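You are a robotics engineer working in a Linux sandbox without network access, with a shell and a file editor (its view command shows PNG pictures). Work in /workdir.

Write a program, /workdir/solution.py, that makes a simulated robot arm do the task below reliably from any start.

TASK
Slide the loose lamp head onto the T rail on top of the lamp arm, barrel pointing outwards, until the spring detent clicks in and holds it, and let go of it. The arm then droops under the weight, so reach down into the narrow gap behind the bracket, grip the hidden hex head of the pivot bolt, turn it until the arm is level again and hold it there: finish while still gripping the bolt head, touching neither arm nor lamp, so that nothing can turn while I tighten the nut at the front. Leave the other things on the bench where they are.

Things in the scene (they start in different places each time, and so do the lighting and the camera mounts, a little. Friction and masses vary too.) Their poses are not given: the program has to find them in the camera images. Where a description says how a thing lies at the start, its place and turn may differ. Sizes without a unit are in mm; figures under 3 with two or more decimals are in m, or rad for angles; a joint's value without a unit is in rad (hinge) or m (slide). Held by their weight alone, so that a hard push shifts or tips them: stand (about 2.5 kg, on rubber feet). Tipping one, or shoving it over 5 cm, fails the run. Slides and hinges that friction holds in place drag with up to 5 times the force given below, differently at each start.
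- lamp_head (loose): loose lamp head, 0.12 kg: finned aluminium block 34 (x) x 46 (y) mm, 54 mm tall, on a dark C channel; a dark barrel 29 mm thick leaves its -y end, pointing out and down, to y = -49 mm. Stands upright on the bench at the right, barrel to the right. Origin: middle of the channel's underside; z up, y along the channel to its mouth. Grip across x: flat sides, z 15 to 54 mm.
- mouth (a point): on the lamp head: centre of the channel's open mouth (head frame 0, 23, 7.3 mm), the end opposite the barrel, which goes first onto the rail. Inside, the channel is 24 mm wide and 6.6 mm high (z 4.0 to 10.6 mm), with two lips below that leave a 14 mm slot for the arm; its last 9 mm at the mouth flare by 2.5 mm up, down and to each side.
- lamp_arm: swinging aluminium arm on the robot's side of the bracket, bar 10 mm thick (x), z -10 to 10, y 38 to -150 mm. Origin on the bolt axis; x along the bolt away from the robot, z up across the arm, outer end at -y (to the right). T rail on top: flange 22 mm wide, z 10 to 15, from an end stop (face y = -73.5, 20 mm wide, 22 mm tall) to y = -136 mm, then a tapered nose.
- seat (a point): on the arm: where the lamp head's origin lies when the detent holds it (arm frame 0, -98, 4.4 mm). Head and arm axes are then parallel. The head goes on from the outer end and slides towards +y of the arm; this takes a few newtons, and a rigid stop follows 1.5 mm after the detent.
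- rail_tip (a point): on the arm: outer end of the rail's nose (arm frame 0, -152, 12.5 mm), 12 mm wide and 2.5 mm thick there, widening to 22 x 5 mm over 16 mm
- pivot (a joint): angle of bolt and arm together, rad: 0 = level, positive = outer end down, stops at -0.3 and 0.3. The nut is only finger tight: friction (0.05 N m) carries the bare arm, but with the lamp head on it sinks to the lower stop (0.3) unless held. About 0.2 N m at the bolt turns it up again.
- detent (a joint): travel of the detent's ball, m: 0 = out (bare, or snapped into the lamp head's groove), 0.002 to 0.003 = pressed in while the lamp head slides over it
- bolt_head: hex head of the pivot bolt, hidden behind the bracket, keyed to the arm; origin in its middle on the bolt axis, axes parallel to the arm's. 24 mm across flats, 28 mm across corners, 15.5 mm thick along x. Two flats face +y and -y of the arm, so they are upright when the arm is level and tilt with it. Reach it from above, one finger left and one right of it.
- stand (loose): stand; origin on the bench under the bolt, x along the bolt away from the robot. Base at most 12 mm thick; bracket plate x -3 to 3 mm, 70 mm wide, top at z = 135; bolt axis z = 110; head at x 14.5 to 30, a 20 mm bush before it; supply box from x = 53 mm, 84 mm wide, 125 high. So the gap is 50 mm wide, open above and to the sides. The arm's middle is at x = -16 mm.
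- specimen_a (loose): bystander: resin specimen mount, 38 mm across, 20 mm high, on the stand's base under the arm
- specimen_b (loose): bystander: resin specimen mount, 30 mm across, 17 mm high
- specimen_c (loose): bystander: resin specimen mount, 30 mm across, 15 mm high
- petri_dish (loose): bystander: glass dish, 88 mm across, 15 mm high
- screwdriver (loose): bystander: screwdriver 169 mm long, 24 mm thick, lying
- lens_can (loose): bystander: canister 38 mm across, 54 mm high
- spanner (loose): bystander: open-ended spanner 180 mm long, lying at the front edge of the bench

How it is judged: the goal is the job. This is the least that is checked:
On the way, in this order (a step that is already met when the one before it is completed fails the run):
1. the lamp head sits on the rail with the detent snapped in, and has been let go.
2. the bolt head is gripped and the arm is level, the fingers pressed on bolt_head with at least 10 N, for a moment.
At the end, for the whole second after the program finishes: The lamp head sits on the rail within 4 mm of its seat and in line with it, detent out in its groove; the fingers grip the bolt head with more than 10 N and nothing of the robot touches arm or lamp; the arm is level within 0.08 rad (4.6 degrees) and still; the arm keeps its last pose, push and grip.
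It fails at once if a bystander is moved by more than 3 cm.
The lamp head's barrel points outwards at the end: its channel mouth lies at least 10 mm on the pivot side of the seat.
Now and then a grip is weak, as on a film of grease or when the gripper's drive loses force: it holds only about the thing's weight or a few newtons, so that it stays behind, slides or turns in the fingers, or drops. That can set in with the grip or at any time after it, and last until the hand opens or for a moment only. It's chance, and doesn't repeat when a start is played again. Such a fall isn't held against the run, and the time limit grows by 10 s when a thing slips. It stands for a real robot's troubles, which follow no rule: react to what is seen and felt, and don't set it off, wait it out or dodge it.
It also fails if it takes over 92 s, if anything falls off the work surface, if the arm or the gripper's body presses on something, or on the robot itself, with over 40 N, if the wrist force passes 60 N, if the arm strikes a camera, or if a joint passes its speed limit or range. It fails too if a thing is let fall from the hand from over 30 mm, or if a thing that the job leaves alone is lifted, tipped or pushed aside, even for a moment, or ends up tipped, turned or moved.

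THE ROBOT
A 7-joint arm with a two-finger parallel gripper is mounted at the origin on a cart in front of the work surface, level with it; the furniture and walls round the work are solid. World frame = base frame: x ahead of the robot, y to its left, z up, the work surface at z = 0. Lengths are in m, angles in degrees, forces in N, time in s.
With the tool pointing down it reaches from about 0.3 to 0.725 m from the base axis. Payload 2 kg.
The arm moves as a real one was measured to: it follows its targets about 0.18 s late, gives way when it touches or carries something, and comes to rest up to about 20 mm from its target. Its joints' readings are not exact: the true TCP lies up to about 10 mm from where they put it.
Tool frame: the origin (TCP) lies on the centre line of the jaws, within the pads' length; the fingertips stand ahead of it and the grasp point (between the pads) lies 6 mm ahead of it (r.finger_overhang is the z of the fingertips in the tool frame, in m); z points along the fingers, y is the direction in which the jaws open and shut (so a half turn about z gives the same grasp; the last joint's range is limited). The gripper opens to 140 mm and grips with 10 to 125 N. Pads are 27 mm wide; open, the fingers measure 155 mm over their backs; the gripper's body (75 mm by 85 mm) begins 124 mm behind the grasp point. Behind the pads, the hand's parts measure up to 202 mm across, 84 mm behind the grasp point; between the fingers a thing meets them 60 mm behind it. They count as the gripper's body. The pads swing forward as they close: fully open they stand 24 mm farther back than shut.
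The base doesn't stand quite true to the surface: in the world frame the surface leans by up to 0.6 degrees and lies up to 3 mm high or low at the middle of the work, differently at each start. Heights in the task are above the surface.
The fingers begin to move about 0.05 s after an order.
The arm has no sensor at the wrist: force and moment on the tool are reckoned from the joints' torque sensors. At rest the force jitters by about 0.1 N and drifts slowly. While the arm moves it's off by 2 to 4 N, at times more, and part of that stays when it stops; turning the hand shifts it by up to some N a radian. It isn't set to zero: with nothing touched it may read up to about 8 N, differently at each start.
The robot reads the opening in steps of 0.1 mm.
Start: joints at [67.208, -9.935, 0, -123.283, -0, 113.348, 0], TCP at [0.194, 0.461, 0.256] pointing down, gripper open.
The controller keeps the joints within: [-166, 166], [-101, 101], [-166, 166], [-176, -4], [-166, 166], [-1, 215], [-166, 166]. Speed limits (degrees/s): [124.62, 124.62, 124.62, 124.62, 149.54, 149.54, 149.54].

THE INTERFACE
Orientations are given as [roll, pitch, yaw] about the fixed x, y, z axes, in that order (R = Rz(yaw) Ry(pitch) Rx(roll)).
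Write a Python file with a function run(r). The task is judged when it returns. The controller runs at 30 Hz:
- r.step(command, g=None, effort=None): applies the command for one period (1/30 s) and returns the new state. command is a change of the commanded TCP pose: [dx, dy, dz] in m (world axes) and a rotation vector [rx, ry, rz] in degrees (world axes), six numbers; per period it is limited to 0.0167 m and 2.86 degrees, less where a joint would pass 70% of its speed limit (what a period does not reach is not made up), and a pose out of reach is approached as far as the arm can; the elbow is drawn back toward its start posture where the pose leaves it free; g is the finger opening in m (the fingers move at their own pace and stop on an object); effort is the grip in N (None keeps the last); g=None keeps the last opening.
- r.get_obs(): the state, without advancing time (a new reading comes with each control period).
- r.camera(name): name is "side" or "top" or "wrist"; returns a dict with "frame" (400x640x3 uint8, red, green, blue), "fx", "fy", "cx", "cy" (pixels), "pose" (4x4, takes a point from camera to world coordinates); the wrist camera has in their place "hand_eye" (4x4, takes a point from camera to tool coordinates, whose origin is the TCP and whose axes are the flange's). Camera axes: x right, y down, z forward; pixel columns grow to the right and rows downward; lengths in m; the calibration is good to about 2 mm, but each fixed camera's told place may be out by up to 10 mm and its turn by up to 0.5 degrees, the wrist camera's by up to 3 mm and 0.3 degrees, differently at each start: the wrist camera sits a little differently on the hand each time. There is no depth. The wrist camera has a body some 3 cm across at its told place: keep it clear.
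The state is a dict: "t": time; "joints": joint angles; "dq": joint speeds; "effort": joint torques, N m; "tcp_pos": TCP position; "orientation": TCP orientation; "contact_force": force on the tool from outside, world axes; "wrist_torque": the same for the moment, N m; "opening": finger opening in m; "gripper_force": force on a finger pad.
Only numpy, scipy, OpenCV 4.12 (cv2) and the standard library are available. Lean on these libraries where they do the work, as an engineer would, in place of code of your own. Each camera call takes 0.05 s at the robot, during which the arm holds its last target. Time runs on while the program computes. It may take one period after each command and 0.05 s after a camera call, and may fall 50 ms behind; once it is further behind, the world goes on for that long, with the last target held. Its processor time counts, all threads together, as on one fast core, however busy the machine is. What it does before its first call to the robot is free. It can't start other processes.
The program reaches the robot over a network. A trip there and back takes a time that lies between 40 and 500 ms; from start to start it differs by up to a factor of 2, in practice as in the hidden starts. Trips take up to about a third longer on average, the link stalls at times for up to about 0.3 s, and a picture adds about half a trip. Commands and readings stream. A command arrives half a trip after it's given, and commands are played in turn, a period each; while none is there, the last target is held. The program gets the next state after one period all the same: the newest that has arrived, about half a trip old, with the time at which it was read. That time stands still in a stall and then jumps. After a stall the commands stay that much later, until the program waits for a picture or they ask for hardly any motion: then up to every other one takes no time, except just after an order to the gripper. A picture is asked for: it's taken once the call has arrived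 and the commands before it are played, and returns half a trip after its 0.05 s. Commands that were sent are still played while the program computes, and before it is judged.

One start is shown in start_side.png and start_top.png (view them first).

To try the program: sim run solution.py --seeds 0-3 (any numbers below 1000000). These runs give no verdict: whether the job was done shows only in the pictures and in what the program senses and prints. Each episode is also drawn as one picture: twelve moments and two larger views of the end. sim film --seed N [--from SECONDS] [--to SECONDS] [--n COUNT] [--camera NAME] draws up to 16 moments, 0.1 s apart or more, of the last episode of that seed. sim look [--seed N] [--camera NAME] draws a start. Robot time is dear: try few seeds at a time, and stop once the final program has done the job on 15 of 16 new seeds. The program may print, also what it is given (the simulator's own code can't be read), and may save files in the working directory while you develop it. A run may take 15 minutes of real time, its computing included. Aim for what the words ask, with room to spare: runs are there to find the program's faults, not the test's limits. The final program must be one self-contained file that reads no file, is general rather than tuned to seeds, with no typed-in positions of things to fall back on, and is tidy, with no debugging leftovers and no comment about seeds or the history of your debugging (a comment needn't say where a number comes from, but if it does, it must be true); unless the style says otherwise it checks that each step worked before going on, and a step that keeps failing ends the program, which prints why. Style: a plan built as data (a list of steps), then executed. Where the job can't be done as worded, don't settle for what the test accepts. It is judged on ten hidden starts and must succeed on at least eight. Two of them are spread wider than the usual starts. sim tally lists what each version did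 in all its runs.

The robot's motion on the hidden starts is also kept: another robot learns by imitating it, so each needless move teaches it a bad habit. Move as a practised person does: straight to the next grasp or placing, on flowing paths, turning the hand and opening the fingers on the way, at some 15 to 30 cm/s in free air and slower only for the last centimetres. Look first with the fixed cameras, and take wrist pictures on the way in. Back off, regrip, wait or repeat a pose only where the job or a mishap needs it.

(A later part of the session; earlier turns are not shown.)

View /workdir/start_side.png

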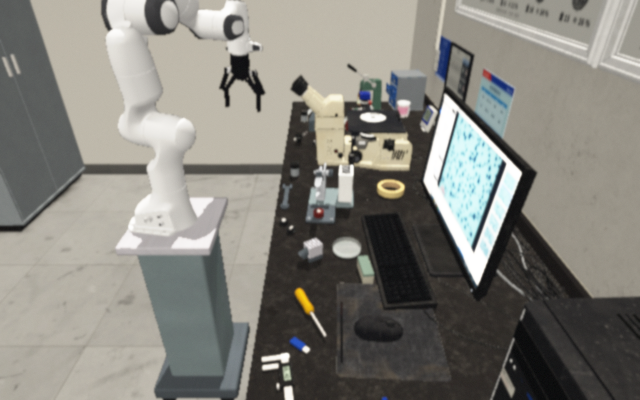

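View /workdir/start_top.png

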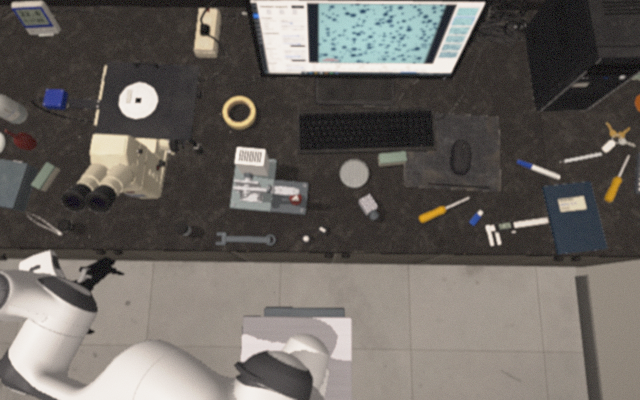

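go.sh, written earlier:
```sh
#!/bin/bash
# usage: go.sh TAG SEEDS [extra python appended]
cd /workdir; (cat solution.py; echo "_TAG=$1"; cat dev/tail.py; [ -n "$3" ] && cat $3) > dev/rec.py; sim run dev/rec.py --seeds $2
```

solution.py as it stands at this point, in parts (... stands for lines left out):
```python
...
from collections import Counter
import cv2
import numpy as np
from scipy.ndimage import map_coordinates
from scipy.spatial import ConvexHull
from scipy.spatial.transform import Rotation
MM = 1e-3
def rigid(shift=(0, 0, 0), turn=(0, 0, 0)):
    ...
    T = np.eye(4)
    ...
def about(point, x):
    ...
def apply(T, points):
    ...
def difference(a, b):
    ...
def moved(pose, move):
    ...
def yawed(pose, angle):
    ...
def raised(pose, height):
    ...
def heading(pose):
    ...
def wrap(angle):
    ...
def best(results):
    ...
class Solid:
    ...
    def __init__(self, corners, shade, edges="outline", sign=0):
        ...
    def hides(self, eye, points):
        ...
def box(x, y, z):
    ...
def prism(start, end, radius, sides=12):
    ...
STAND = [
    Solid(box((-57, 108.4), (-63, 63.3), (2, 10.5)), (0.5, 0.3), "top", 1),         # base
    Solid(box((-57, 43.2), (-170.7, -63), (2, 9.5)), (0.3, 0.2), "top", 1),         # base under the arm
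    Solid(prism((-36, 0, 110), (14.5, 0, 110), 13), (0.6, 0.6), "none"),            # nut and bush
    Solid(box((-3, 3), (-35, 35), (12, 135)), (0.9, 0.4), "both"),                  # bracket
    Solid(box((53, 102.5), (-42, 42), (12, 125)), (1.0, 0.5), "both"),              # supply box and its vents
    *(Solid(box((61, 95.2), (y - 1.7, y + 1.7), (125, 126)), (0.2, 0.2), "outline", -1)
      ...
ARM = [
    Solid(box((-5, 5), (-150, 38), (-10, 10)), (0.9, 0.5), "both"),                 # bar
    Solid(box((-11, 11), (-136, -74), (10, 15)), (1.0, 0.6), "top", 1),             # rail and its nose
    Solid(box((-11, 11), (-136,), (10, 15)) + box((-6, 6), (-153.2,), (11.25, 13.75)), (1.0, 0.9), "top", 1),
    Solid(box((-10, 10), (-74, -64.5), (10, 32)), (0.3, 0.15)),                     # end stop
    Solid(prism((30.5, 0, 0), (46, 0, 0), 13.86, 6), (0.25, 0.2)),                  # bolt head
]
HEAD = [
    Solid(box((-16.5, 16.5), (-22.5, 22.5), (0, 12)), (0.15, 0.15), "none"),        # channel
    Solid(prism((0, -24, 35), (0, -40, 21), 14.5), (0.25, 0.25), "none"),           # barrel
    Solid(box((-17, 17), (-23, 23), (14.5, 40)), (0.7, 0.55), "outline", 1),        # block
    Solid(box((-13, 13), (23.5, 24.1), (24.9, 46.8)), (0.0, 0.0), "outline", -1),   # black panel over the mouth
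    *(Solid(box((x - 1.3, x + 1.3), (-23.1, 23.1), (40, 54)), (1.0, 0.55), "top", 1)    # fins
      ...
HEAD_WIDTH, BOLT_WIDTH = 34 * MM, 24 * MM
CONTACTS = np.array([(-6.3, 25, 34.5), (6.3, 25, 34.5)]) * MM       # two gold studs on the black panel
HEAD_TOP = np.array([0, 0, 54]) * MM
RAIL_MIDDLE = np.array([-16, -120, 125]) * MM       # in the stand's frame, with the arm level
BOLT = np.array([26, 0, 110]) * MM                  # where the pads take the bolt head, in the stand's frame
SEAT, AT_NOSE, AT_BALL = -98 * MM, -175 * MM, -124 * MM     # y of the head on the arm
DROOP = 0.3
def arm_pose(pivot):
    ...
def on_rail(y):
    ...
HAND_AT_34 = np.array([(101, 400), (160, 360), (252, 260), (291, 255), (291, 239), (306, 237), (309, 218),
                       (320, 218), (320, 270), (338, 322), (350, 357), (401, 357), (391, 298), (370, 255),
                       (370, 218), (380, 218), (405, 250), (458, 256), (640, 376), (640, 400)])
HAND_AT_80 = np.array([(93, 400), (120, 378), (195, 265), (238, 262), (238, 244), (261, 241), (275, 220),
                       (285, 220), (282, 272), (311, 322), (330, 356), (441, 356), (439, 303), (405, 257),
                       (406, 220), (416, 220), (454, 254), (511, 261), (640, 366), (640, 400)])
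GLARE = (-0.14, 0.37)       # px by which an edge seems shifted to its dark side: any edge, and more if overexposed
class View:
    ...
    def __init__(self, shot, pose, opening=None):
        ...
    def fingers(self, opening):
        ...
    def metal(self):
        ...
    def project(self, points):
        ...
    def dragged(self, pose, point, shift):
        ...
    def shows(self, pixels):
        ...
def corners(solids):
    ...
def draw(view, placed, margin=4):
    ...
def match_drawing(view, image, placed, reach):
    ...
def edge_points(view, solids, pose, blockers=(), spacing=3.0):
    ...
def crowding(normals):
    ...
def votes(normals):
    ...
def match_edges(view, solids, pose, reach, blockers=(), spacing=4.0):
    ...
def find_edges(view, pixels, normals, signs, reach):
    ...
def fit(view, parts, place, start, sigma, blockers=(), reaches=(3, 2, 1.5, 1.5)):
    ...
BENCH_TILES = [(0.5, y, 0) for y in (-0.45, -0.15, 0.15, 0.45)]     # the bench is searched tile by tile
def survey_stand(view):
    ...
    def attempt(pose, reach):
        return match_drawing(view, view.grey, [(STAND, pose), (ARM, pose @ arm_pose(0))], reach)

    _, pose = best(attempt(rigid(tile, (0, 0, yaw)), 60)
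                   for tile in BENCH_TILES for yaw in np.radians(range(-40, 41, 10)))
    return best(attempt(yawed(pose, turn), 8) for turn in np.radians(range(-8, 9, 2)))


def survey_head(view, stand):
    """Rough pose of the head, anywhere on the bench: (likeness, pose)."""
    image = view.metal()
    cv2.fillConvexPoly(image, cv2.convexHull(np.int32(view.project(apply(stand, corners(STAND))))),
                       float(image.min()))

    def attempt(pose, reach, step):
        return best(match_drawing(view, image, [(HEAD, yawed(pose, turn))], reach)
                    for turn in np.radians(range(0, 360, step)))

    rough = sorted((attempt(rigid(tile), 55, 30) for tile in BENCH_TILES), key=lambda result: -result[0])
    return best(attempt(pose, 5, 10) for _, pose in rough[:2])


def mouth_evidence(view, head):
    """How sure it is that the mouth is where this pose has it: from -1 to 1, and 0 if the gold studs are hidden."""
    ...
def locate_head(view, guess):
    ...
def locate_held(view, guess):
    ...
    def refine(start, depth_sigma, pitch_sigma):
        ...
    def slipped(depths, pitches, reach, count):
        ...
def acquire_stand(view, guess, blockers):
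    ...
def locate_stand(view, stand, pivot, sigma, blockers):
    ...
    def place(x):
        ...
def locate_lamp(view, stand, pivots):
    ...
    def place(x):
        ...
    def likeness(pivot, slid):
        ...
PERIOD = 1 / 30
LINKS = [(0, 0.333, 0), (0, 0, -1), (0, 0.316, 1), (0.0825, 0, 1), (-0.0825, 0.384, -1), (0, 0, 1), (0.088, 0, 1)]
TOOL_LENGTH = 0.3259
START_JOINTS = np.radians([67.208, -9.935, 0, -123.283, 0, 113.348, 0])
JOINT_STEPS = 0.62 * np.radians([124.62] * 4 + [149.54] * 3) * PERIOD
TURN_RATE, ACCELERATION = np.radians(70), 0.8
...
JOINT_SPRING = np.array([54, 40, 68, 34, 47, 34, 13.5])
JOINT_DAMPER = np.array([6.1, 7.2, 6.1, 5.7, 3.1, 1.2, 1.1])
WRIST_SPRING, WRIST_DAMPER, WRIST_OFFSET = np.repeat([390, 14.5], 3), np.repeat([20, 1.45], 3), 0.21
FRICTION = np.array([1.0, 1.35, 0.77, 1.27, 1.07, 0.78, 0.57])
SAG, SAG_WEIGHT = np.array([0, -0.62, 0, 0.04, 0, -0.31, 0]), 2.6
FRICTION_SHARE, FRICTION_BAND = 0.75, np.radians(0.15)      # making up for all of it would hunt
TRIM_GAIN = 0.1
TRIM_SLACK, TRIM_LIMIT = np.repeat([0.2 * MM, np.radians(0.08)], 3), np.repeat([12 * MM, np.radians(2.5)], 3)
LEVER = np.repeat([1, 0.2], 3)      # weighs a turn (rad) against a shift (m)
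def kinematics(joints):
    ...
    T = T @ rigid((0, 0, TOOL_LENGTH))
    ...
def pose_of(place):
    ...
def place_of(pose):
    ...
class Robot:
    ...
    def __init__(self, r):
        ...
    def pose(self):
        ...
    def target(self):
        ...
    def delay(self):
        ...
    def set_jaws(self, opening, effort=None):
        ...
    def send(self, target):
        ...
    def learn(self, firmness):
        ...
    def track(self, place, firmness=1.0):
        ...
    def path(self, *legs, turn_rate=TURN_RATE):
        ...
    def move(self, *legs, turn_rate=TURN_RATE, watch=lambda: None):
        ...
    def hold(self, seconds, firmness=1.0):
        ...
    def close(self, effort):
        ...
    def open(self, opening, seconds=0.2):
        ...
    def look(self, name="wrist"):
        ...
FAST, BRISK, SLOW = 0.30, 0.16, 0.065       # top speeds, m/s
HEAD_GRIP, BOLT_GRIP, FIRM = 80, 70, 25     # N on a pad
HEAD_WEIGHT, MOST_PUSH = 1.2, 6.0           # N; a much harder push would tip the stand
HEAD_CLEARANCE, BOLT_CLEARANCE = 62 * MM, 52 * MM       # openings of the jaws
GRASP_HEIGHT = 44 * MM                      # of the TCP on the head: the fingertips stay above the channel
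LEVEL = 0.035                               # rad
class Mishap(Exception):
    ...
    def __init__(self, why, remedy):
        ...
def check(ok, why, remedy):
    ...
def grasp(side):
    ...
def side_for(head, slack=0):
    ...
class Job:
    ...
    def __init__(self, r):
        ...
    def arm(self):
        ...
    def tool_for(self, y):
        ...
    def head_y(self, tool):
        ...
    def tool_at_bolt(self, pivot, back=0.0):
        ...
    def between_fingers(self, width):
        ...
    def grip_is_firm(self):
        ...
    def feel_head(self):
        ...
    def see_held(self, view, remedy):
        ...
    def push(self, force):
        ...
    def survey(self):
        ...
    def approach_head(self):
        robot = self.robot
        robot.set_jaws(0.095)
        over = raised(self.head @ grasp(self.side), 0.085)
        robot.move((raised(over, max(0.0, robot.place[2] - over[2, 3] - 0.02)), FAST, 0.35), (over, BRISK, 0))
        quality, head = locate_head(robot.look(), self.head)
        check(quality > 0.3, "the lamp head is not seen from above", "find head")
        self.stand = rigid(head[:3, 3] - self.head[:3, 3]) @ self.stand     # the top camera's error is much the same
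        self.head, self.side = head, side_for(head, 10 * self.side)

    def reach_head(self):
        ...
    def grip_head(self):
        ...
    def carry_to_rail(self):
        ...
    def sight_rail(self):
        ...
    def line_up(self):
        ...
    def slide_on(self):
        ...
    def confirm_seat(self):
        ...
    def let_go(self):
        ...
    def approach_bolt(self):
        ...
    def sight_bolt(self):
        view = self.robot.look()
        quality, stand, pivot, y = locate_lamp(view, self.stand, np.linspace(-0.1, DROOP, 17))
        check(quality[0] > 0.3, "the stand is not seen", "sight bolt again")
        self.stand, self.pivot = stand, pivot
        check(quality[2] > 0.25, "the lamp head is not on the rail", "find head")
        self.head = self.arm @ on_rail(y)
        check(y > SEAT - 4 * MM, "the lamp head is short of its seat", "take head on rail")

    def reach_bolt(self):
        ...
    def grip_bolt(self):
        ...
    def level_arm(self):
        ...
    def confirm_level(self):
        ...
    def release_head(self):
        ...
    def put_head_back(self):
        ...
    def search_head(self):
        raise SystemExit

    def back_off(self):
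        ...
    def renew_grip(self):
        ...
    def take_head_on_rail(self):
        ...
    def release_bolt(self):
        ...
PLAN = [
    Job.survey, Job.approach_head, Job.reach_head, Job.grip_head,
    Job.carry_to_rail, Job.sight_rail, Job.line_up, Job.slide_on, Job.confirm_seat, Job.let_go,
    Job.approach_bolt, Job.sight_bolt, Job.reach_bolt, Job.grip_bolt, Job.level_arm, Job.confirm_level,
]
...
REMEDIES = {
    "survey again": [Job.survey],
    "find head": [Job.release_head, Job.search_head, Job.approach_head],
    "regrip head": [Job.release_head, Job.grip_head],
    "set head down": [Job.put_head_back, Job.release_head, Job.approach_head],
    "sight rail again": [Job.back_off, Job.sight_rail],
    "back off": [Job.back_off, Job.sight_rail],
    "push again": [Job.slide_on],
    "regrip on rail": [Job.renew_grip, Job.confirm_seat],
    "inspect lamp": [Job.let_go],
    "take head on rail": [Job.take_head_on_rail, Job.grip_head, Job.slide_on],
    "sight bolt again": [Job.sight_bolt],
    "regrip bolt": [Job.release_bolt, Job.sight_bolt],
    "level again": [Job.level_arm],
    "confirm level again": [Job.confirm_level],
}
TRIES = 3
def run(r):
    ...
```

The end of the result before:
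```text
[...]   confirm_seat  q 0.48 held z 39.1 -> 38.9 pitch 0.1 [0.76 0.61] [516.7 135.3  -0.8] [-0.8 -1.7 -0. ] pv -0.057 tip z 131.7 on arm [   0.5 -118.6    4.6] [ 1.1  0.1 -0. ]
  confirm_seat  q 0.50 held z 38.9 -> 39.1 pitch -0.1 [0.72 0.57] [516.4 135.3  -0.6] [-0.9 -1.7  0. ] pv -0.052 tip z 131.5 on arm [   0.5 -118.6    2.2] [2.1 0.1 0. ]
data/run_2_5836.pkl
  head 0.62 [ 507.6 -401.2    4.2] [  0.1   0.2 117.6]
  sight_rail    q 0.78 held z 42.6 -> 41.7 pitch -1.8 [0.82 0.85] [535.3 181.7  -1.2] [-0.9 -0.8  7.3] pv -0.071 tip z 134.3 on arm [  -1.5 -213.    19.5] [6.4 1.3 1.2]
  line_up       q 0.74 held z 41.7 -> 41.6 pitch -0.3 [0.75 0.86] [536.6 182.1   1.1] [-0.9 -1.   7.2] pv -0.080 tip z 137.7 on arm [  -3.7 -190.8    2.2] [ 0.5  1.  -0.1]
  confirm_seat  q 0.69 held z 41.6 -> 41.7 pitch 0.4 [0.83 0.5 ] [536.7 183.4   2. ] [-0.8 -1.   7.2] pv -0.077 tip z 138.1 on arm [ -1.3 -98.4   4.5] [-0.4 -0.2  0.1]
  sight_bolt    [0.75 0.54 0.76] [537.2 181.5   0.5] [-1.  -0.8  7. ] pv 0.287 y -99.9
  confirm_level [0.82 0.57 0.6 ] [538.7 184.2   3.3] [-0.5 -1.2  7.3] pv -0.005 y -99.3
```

```bash
cd /workdir; python3 - <<'E'
exec(open('dev/ed.py').read())
rep('''def survey_head(view, stand):
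    """Rough pose of the head, anywhere on the bench: (likeness, pose)."""''','''def survey_head(view, stand, tiles=BENCH_TILES, reach=55):
    """Rough pose of the head, within reach pixels of any of the tiles: (likeness, pose)."""''')
rep("attempt(rigid(tile), 55, 30) for tile in BENCH_TILES","attempt(rigid(tile), reach, 30) for tile in tiles")
rep("        raise SystemExit\n",'''        """Look down on the way between the head's last place and the rail."""
        robot = self.robot
        middle = np.append((self.head[:2, 3] + apply(self.stand, RAIL_MIDDLE)[:2]) / 2, 0)
        lookout = pose_of(np.r_[middle + (0.06, 0, 0.25), 0, 0, 0])
        robot.set_jaws(0.14)
        robot.move((raised(robot.target, 0.25 - robot.place[2]), 0.25, 0.5), (lookout, FAST, 0))
        tiles = [middle + (x, y, 0) for x in (-0.07, 0.07) for y in (-0.21, -0.07, 0.07, 0.21)]
        likeness, head = survey_head(robot.look(), self.stand, tiles, 60)
        check(likeness > 0.7, "the lamp head is not seen standing on the bench", "find head")
        self.head, self.side = head, side_for(head)
''')
rep('''        self.stand = rigid(head[:3, 3] - self.head[:3, 3]) @ self.stand     # the top camera's error is much the same
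''','''        self.stand = rigid(head[:3, 3] - self.head[:3, 3]) @ self.stand     # the top camera's error is much the same
''')
rep("y > SEAT - 4 * MM","y > SEAT - 4.5 * MM")
save()
E
dev/go.sh 3 30-31; dev/go.sh 3 13-14
```

```text
seed 30: ran (42.26 s, 1.66 s of it while the program computed)
  peaks (forces smoothed over 0.04 s; joint_speed as a share of its limit): {'wrist_N': 5.78, 'joint_speed': 0.54}
  printed:
          survey_stand (0.9153, <[497.4 129.4  -0. ] [0. 0. 2.]>)
          survey_head (0.9652, <[ 520.8 -238.4    0. ] [  -0.   -0. -100.]>)
          locate_head (0.781, <[ 531.4 -240.7    1.6] [  -0.3   -0.5 -102.4]>)
      7.0 grip_head open 32.1 gf 81 F [ 2.6 -2.1  2.1] held [-0.44 -0.   41.53] on arm <[  26.9 -366.9 -110. ] [  -0.1   -0.3 -104.3]>
          locate_held (0.7245, <[501.4 -78.  146.7] [   0.8   -0.9 -112.9]>)
          acquire_stand (<[515.8 128.5  -4.3] [-1.2 -0.9  1.1]>, -0.075)
          locate_stand ((0.7497, 0.6748), <[515.7 128.5  -4. ] [-1.3 -1.   0.9]>, -0.06672)
      9.0 sight_rail open 32.1 gf 81 F [ 3.7 -3.2  1.2] held [ 2.09  0.91 40.48] on arm <[   0.8 -211.5   22.2] [   3.2    4.8 -113.8]>
          locate_held (0.6283, <[500.2 -73.3 128.1] [-4.7 -0.9  0.7]>)
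          locate_stand ((0.7705, 0.72), <[519.1 130.8  -3.5] [-1.2 -1.7  0.9]>, -0.06762)
     12.7 line_up open 32.1 gf 81 F [-1.  -3.6  1.3] held [ 2.41  1.02 40.39] on arm <[  -2.4 -207.2    3.8] [ 0.3  0.8 -0.2]>
          locate_held (0.7097, <[500.3  35.  121.3] [-5.  -1.9  0.6]>)
     17.3 confirm_seat open 32.1 gf 81 F [-0.8 -2.3  3.3] held [ 2.36  1.19 40.12] on arm <[ -0.6 -98.8   6.6] [ 0.1 -0.2 -0.2]>
          locate_lamp ((0.7602, 0.6748, 0.244), <[514.9 130.5  -1.4] [-1.2 -1.2  1.1]>, -0.06153, -0.09754)
     20.6 sight_bolt open 52.0 gf 0 F [ 3.  -2.1  3.4] 
    sight_bolt: the lamp head is not on the rail; remedy: find head.
          survey_head (0.7355, <[ 628.8 -309.3   -0. ] [  -0.   -0. -170.]>)
     23.5 search_head open 139.9 gf 0 F [ 2.8 -2.2  2.8] 
          locate_head (0.1699, <[ 634.8 -318.6    8.8] [0.  0.  6.2]>)
    approach_head: the lamp head is not seen from above; remedy: find head.
          survey_head (0.7046, <[ 630.6 -285.4    0. ] [  0.   0. 180.]>)
     30.8 search_head open 139.9 gf 0 F [ 2.9 -2.3  3.2] 
          locate_head (0.1744, <[ 640.2 -314.7   10.3] [0.1 0.  6.4]>)
    approach_head: the lamp head is not seen from above; remedy: find head.
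          survey_head (0.7021, <[ 628.9 -285.     0. ] [  0.   0. 170.]>)
     37.6 search_head open 139.9 gf 0 F [ 4.2 -2.2  2.9] 
          locate_head (0.1702, <[ 635.7 -283.     8.6] [-0.  -0.   6.4]>)
    Giving up in approach_head: the lamp head is not seen from above, and 'find head' has not helped.
    /workdir/dev/data/run_3_5571.pkl trip 0.26
seed 31: ran (25.88 s, 0.97 s of it while the program computed)
  peaks (forces smoothed over 0.04 s; joint_speed as a share of its limit): {'wrist_N': 6.07, 'joint_speed': 0.5}
  printed:
          survey_stand (0.9019, <[548.9 183.7  -0. ] [0. 0. 0.]>)
          survey_head (0.9705, <[ 486.8 -280.6   -0. ] [  -0.   -0. -150.]>)
          locate_head (0.5976, <[ 475.9 -282.8    5.1] [   0.1    0.3 -148. ]>)
      7.0 grip_head open 31.8 gf 80 F [-3.7 -6.  -0.8] held [ 0.7  -0.   41.67] on arm <[ -45.2 -463.8 -110. ] [   0.     0.4 -148.3]>
          locate_held (0.6414, <[525.7 -24.  147.5] [   1.1   -1.2 -115.2]>)
          acquire_stand (<[545.6 177.6   3.3] [-0.3 -1.7 -1.2]>, 0.025)
          locate_stand ((0.7925, 0.6303), <[545.7 177.9   3.6] [-0.1 -1.9 -1.4]>, 0.02128)
      9.7 sight_rail open 31.8 gf 81 F [-2.9 -4.8 -1.7] held [ 2.86 -1.57 41.71] on arm <[   5.7 -201.7   38.4] [  -1.6   -1.1 -113.9]>
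          locate_held (0.7767, <[519.5 -24.5 114.4] [ 1.9 -1.7 -1.3]>)
          locate_stand ((0.8, 0.5833), <[543.3 174.5   3.1] [-0.2 -1.8 -1.1]>, 0.02071)
     13.3 line_up open 31.8 gf 81 F [-3.8 -1.   0.1] held [ 3.3  -1.56 41.3 ] on arm <[  -0.5 -199.7    5.4] [ 0.9  0.2 -0.2]>
          locate_held (0.735, <[522.7  78.3 116.7] [ 1.4 -2.  -1.1]>)
     17.7 confirm_seat open 31.8 gf 81 F [-4.8 -2.4 -1.2] held [ 3.75 -1.6  41.86] on arm <[  0.8 -96.8   5.8] [ 0.4 -0.2  0. ]>
          locate_lamp ((0.7737, 0.6083, 0.6405), <[540.2 178.8   5.2] [-0.2 -1.3 -1.1]>, 0.03512, -0.09762)
     20.9 sight_bolt open 52.0 gf 0 F [-2.  -5.2  0.6] 
     22.8 grip_bolt open 21.4 gf 69 F [-2.8 -3.7  2.6] 
          locate_lamp ((0.8944, 0.4928, 0.7117), <[542.3 180.3   6. ] [-0.  -1.9 -1.1]>, 0.00104, -0.09798)
     24.2 confirm_level open 21.4 gf 69 F [-2.  -3.8 -0.2] 
    Done: the lamp head is seated and the arm is held +0.1 degrees from level.
    /workdir/dev/data/run_3_8022.pkl trip 0.23
seed 30 drawn, picture: /workdir/pics/film_11_30.png
seed 31 drawn, picture: /workdir/pics/film_11_31.png
2 run
seed 13: ran (27.36 s, 0.95 s of it while the program computed)
  peaks (forces smoothed over 0.04 s; joint_speed as a share of its limit): {'wrist_N': 8.0, 'joint_speed': 0.58}
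  printed:
          survey_stand (0.9555, <[532.6 135.7  -0. ] [ 0.  0. -4.]>)
          survey_head (0.9779, <[ 507.  -114.2   -0. ] [ -0.  -0. -90.]>)
          locate_head (0.5793, <[ 499.3 -122.     5.7] [ -0.1  -0.1 -91.2]>)
      6.8 grip_head open 31.7 gf 80 F [1.5 7.8 0.4] held [ 0.64 -0.   42.38] on arm <[   7.8 -248.9 -110. ] [ -0.1   0.1 -87.3]>
          locate_held (0.6966, <[498.2 -77.4 155.7] [   0.8   -0.6 -118.9]>)
          acquire_stand (<[530.1 120.7  -0.7] [-0.6 -0.3 -5.4]>, 0.05)
          locate_stand ((0.7647, 0.6739), <[530.  120.6  -0.6] [-0.6 -0.3 -5.4]>, 0.03435)
      8.7 sight_rail open 31.7 gf 81 F [3.7 7.8 0.3] held [ 2.8  -0.75 43.17] on arm <[   3.9 -200.2   51.1] [  -0.4   -1.7 -113.4]>
          locate_held (0.6007, <[492.4 -80.2 106.3] [ 1.2 -0.1 -5.4]>)
          locate_stand ((0.8413, 0.6667), <[529.5 125.3  -0.4] [-0.6 -0.5 -5.1]>, 0.03404)
     12.5 line_up open 31.7 gf 80 F [-0.6  5.2  0.3] held [ 3.01 -0.79 43.28] on arm <[  -1.7 -209.1    1.9] [-0.1  0.6 -0.4]>
          locate_held (0.5718, <[502.6  28.8 112.4] [ 1.5 -0.7 -5.2]>)
     17.4 confirm_seat open 31.7 gf 81 F [1.  5.4 1.4] held [ 3.05 -0.78 43.45] on arm <[ -1.1 -99.5   5.3] [ 0.2 -0.1 -0.2]>
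          locate_lamp ((0.6804, 0.7336, 0.6363), <[527.4 126.2   3.7] [-0.6 -0.7 -5. ]>, 0.2863, -0.0999)
     20.8 sight_bolt open 52.0 gf 0 F [2.3 5.9 2.2] 
     23.1 grip_bolt open 21.1 gf 70 F [0.3 6.4 3.5] 
          locate_lamp ((0.7124, 0.5331, 0.6069), <[529.6 129.1   5.2] [-0.2 -1.2 -4.8]>, 0.0156, -0.09978)
     25.6 confirm_level open 21.1 gf 70 F [1.6 9.6 2. ] 
    Done: the lamp head is seated and the arm is held +0.9 degrees from level.
    /workdir/dev/data/run_3_4241.pkl trip 0.41
seed 14: ran (23.99 s, 1.05 s of it while the program computed)
  peaks (forces smoothed over 0.04 s; joint_speed as a share of its limit): {'wrist_N': 8.68, 'joint_speed': 0.62}
  printed:
          survey_stand (0.9564, <[536.3 128.2   0. ] [0. 0. 6.]>)
          survey_head (0.872, <[ 506.4 -207.1   -0. ] [ 0.  0. 50.]>)
          locate_head (0.6444, <[ 513.1 -221.9    2.3] [-0.2 -0.1 48.5]>)
      7.0 grip_head open 32.0 gf 81 F [ 0.7  2.1 -1.6] held [ 0.92 -0.   42.14] on arm <[ -47.5 -329.1 -110. ] [-0.1 -0.1 42.2]>
          locate_held (0.7044, <[549.1 -91.5 148.8] [-0.2 -0.2  6.6]>)
          acquire_stand (<[547.8 107.8  -0.7] [-0.9 -1.6  5.5]>, 0.025)
          locate_stand ((0.8074, 0.8411), <[547.8 107.8  -0.8] [-1.  -1.4  5.5]>, 0.01779)
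      8.9 sight_rail open 32.0 gf 81 F [ 1.3  3.  -2.5] held [ 1.26  0.2  40.48] on arm <[   1.6 -200.6   39.8] [-0.1  1.1  1.1]>
          locate_held (0.7153, <[545.2 -84.7 111.7] [-0.4 -0.7  5.9]>)
          locate_stand ((0.8401, 0.7938), <[547.7 110.6  -0.4] [-0.9 -1.4  5.7]>, 0.02136)
     10.7 line_up open 32.0 gf 81 F [ 1.6  1.7 -1.5] held [ 1.15  0.55 39.66] on arm <[  -3.4 -196.     3.5] [-0.7  0.7  0.1]>
          locate_held (0.6084, <[538.8  11.3 115.6] [-0.3 -1.2  5.5]>)
          locate_stand ((0.7867, 0.7544), <[548.  109.6   2. ] [-1.1 -1.5  5.4]>, 0.03809)
     15.1 confirm_seat open 32.0 gf 81 F [ 1.8  1.7 -1.4] held [ 1.45  0.77 38.95] on arm <[  0.5 -99.1   5.8] [-1.4  0.2  0.2]>
          locate_lamp ((0.7561, 0.6321, 0.7315), <[546.3 110.1   1.5] [-1.3 -1.3  5.3]>, 0.1929, -0.1002)
     18.5 sight_bolt open 52.0 gf 0 F [ 2.   0.9 -1.2] 
     20.3 grip_bolt open 21.4 gf 69 F [-0.9  1.6  0.6] 
          locate_lamp ((0.7341, 0.5814, 0.6849), <[548.8 113.    2.9] [-1.1 -1.8  5.4]>, -0.002765, -0.1004)
     22.3 confirm_level open 21.4 gf 69 F [ 1.8  2.8 -0.5] 
    Done: the lamp head is seated and the arm is held -0.2 degrees from level.
    /workdir/dev/data/run_3_3181.pkl trip 0.30
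seed 13 drawn, picture: /workdir/pics/film_13_13.png
seed 14 drawn, picture: /workdir/pics/film_13_14.png
2 run
```

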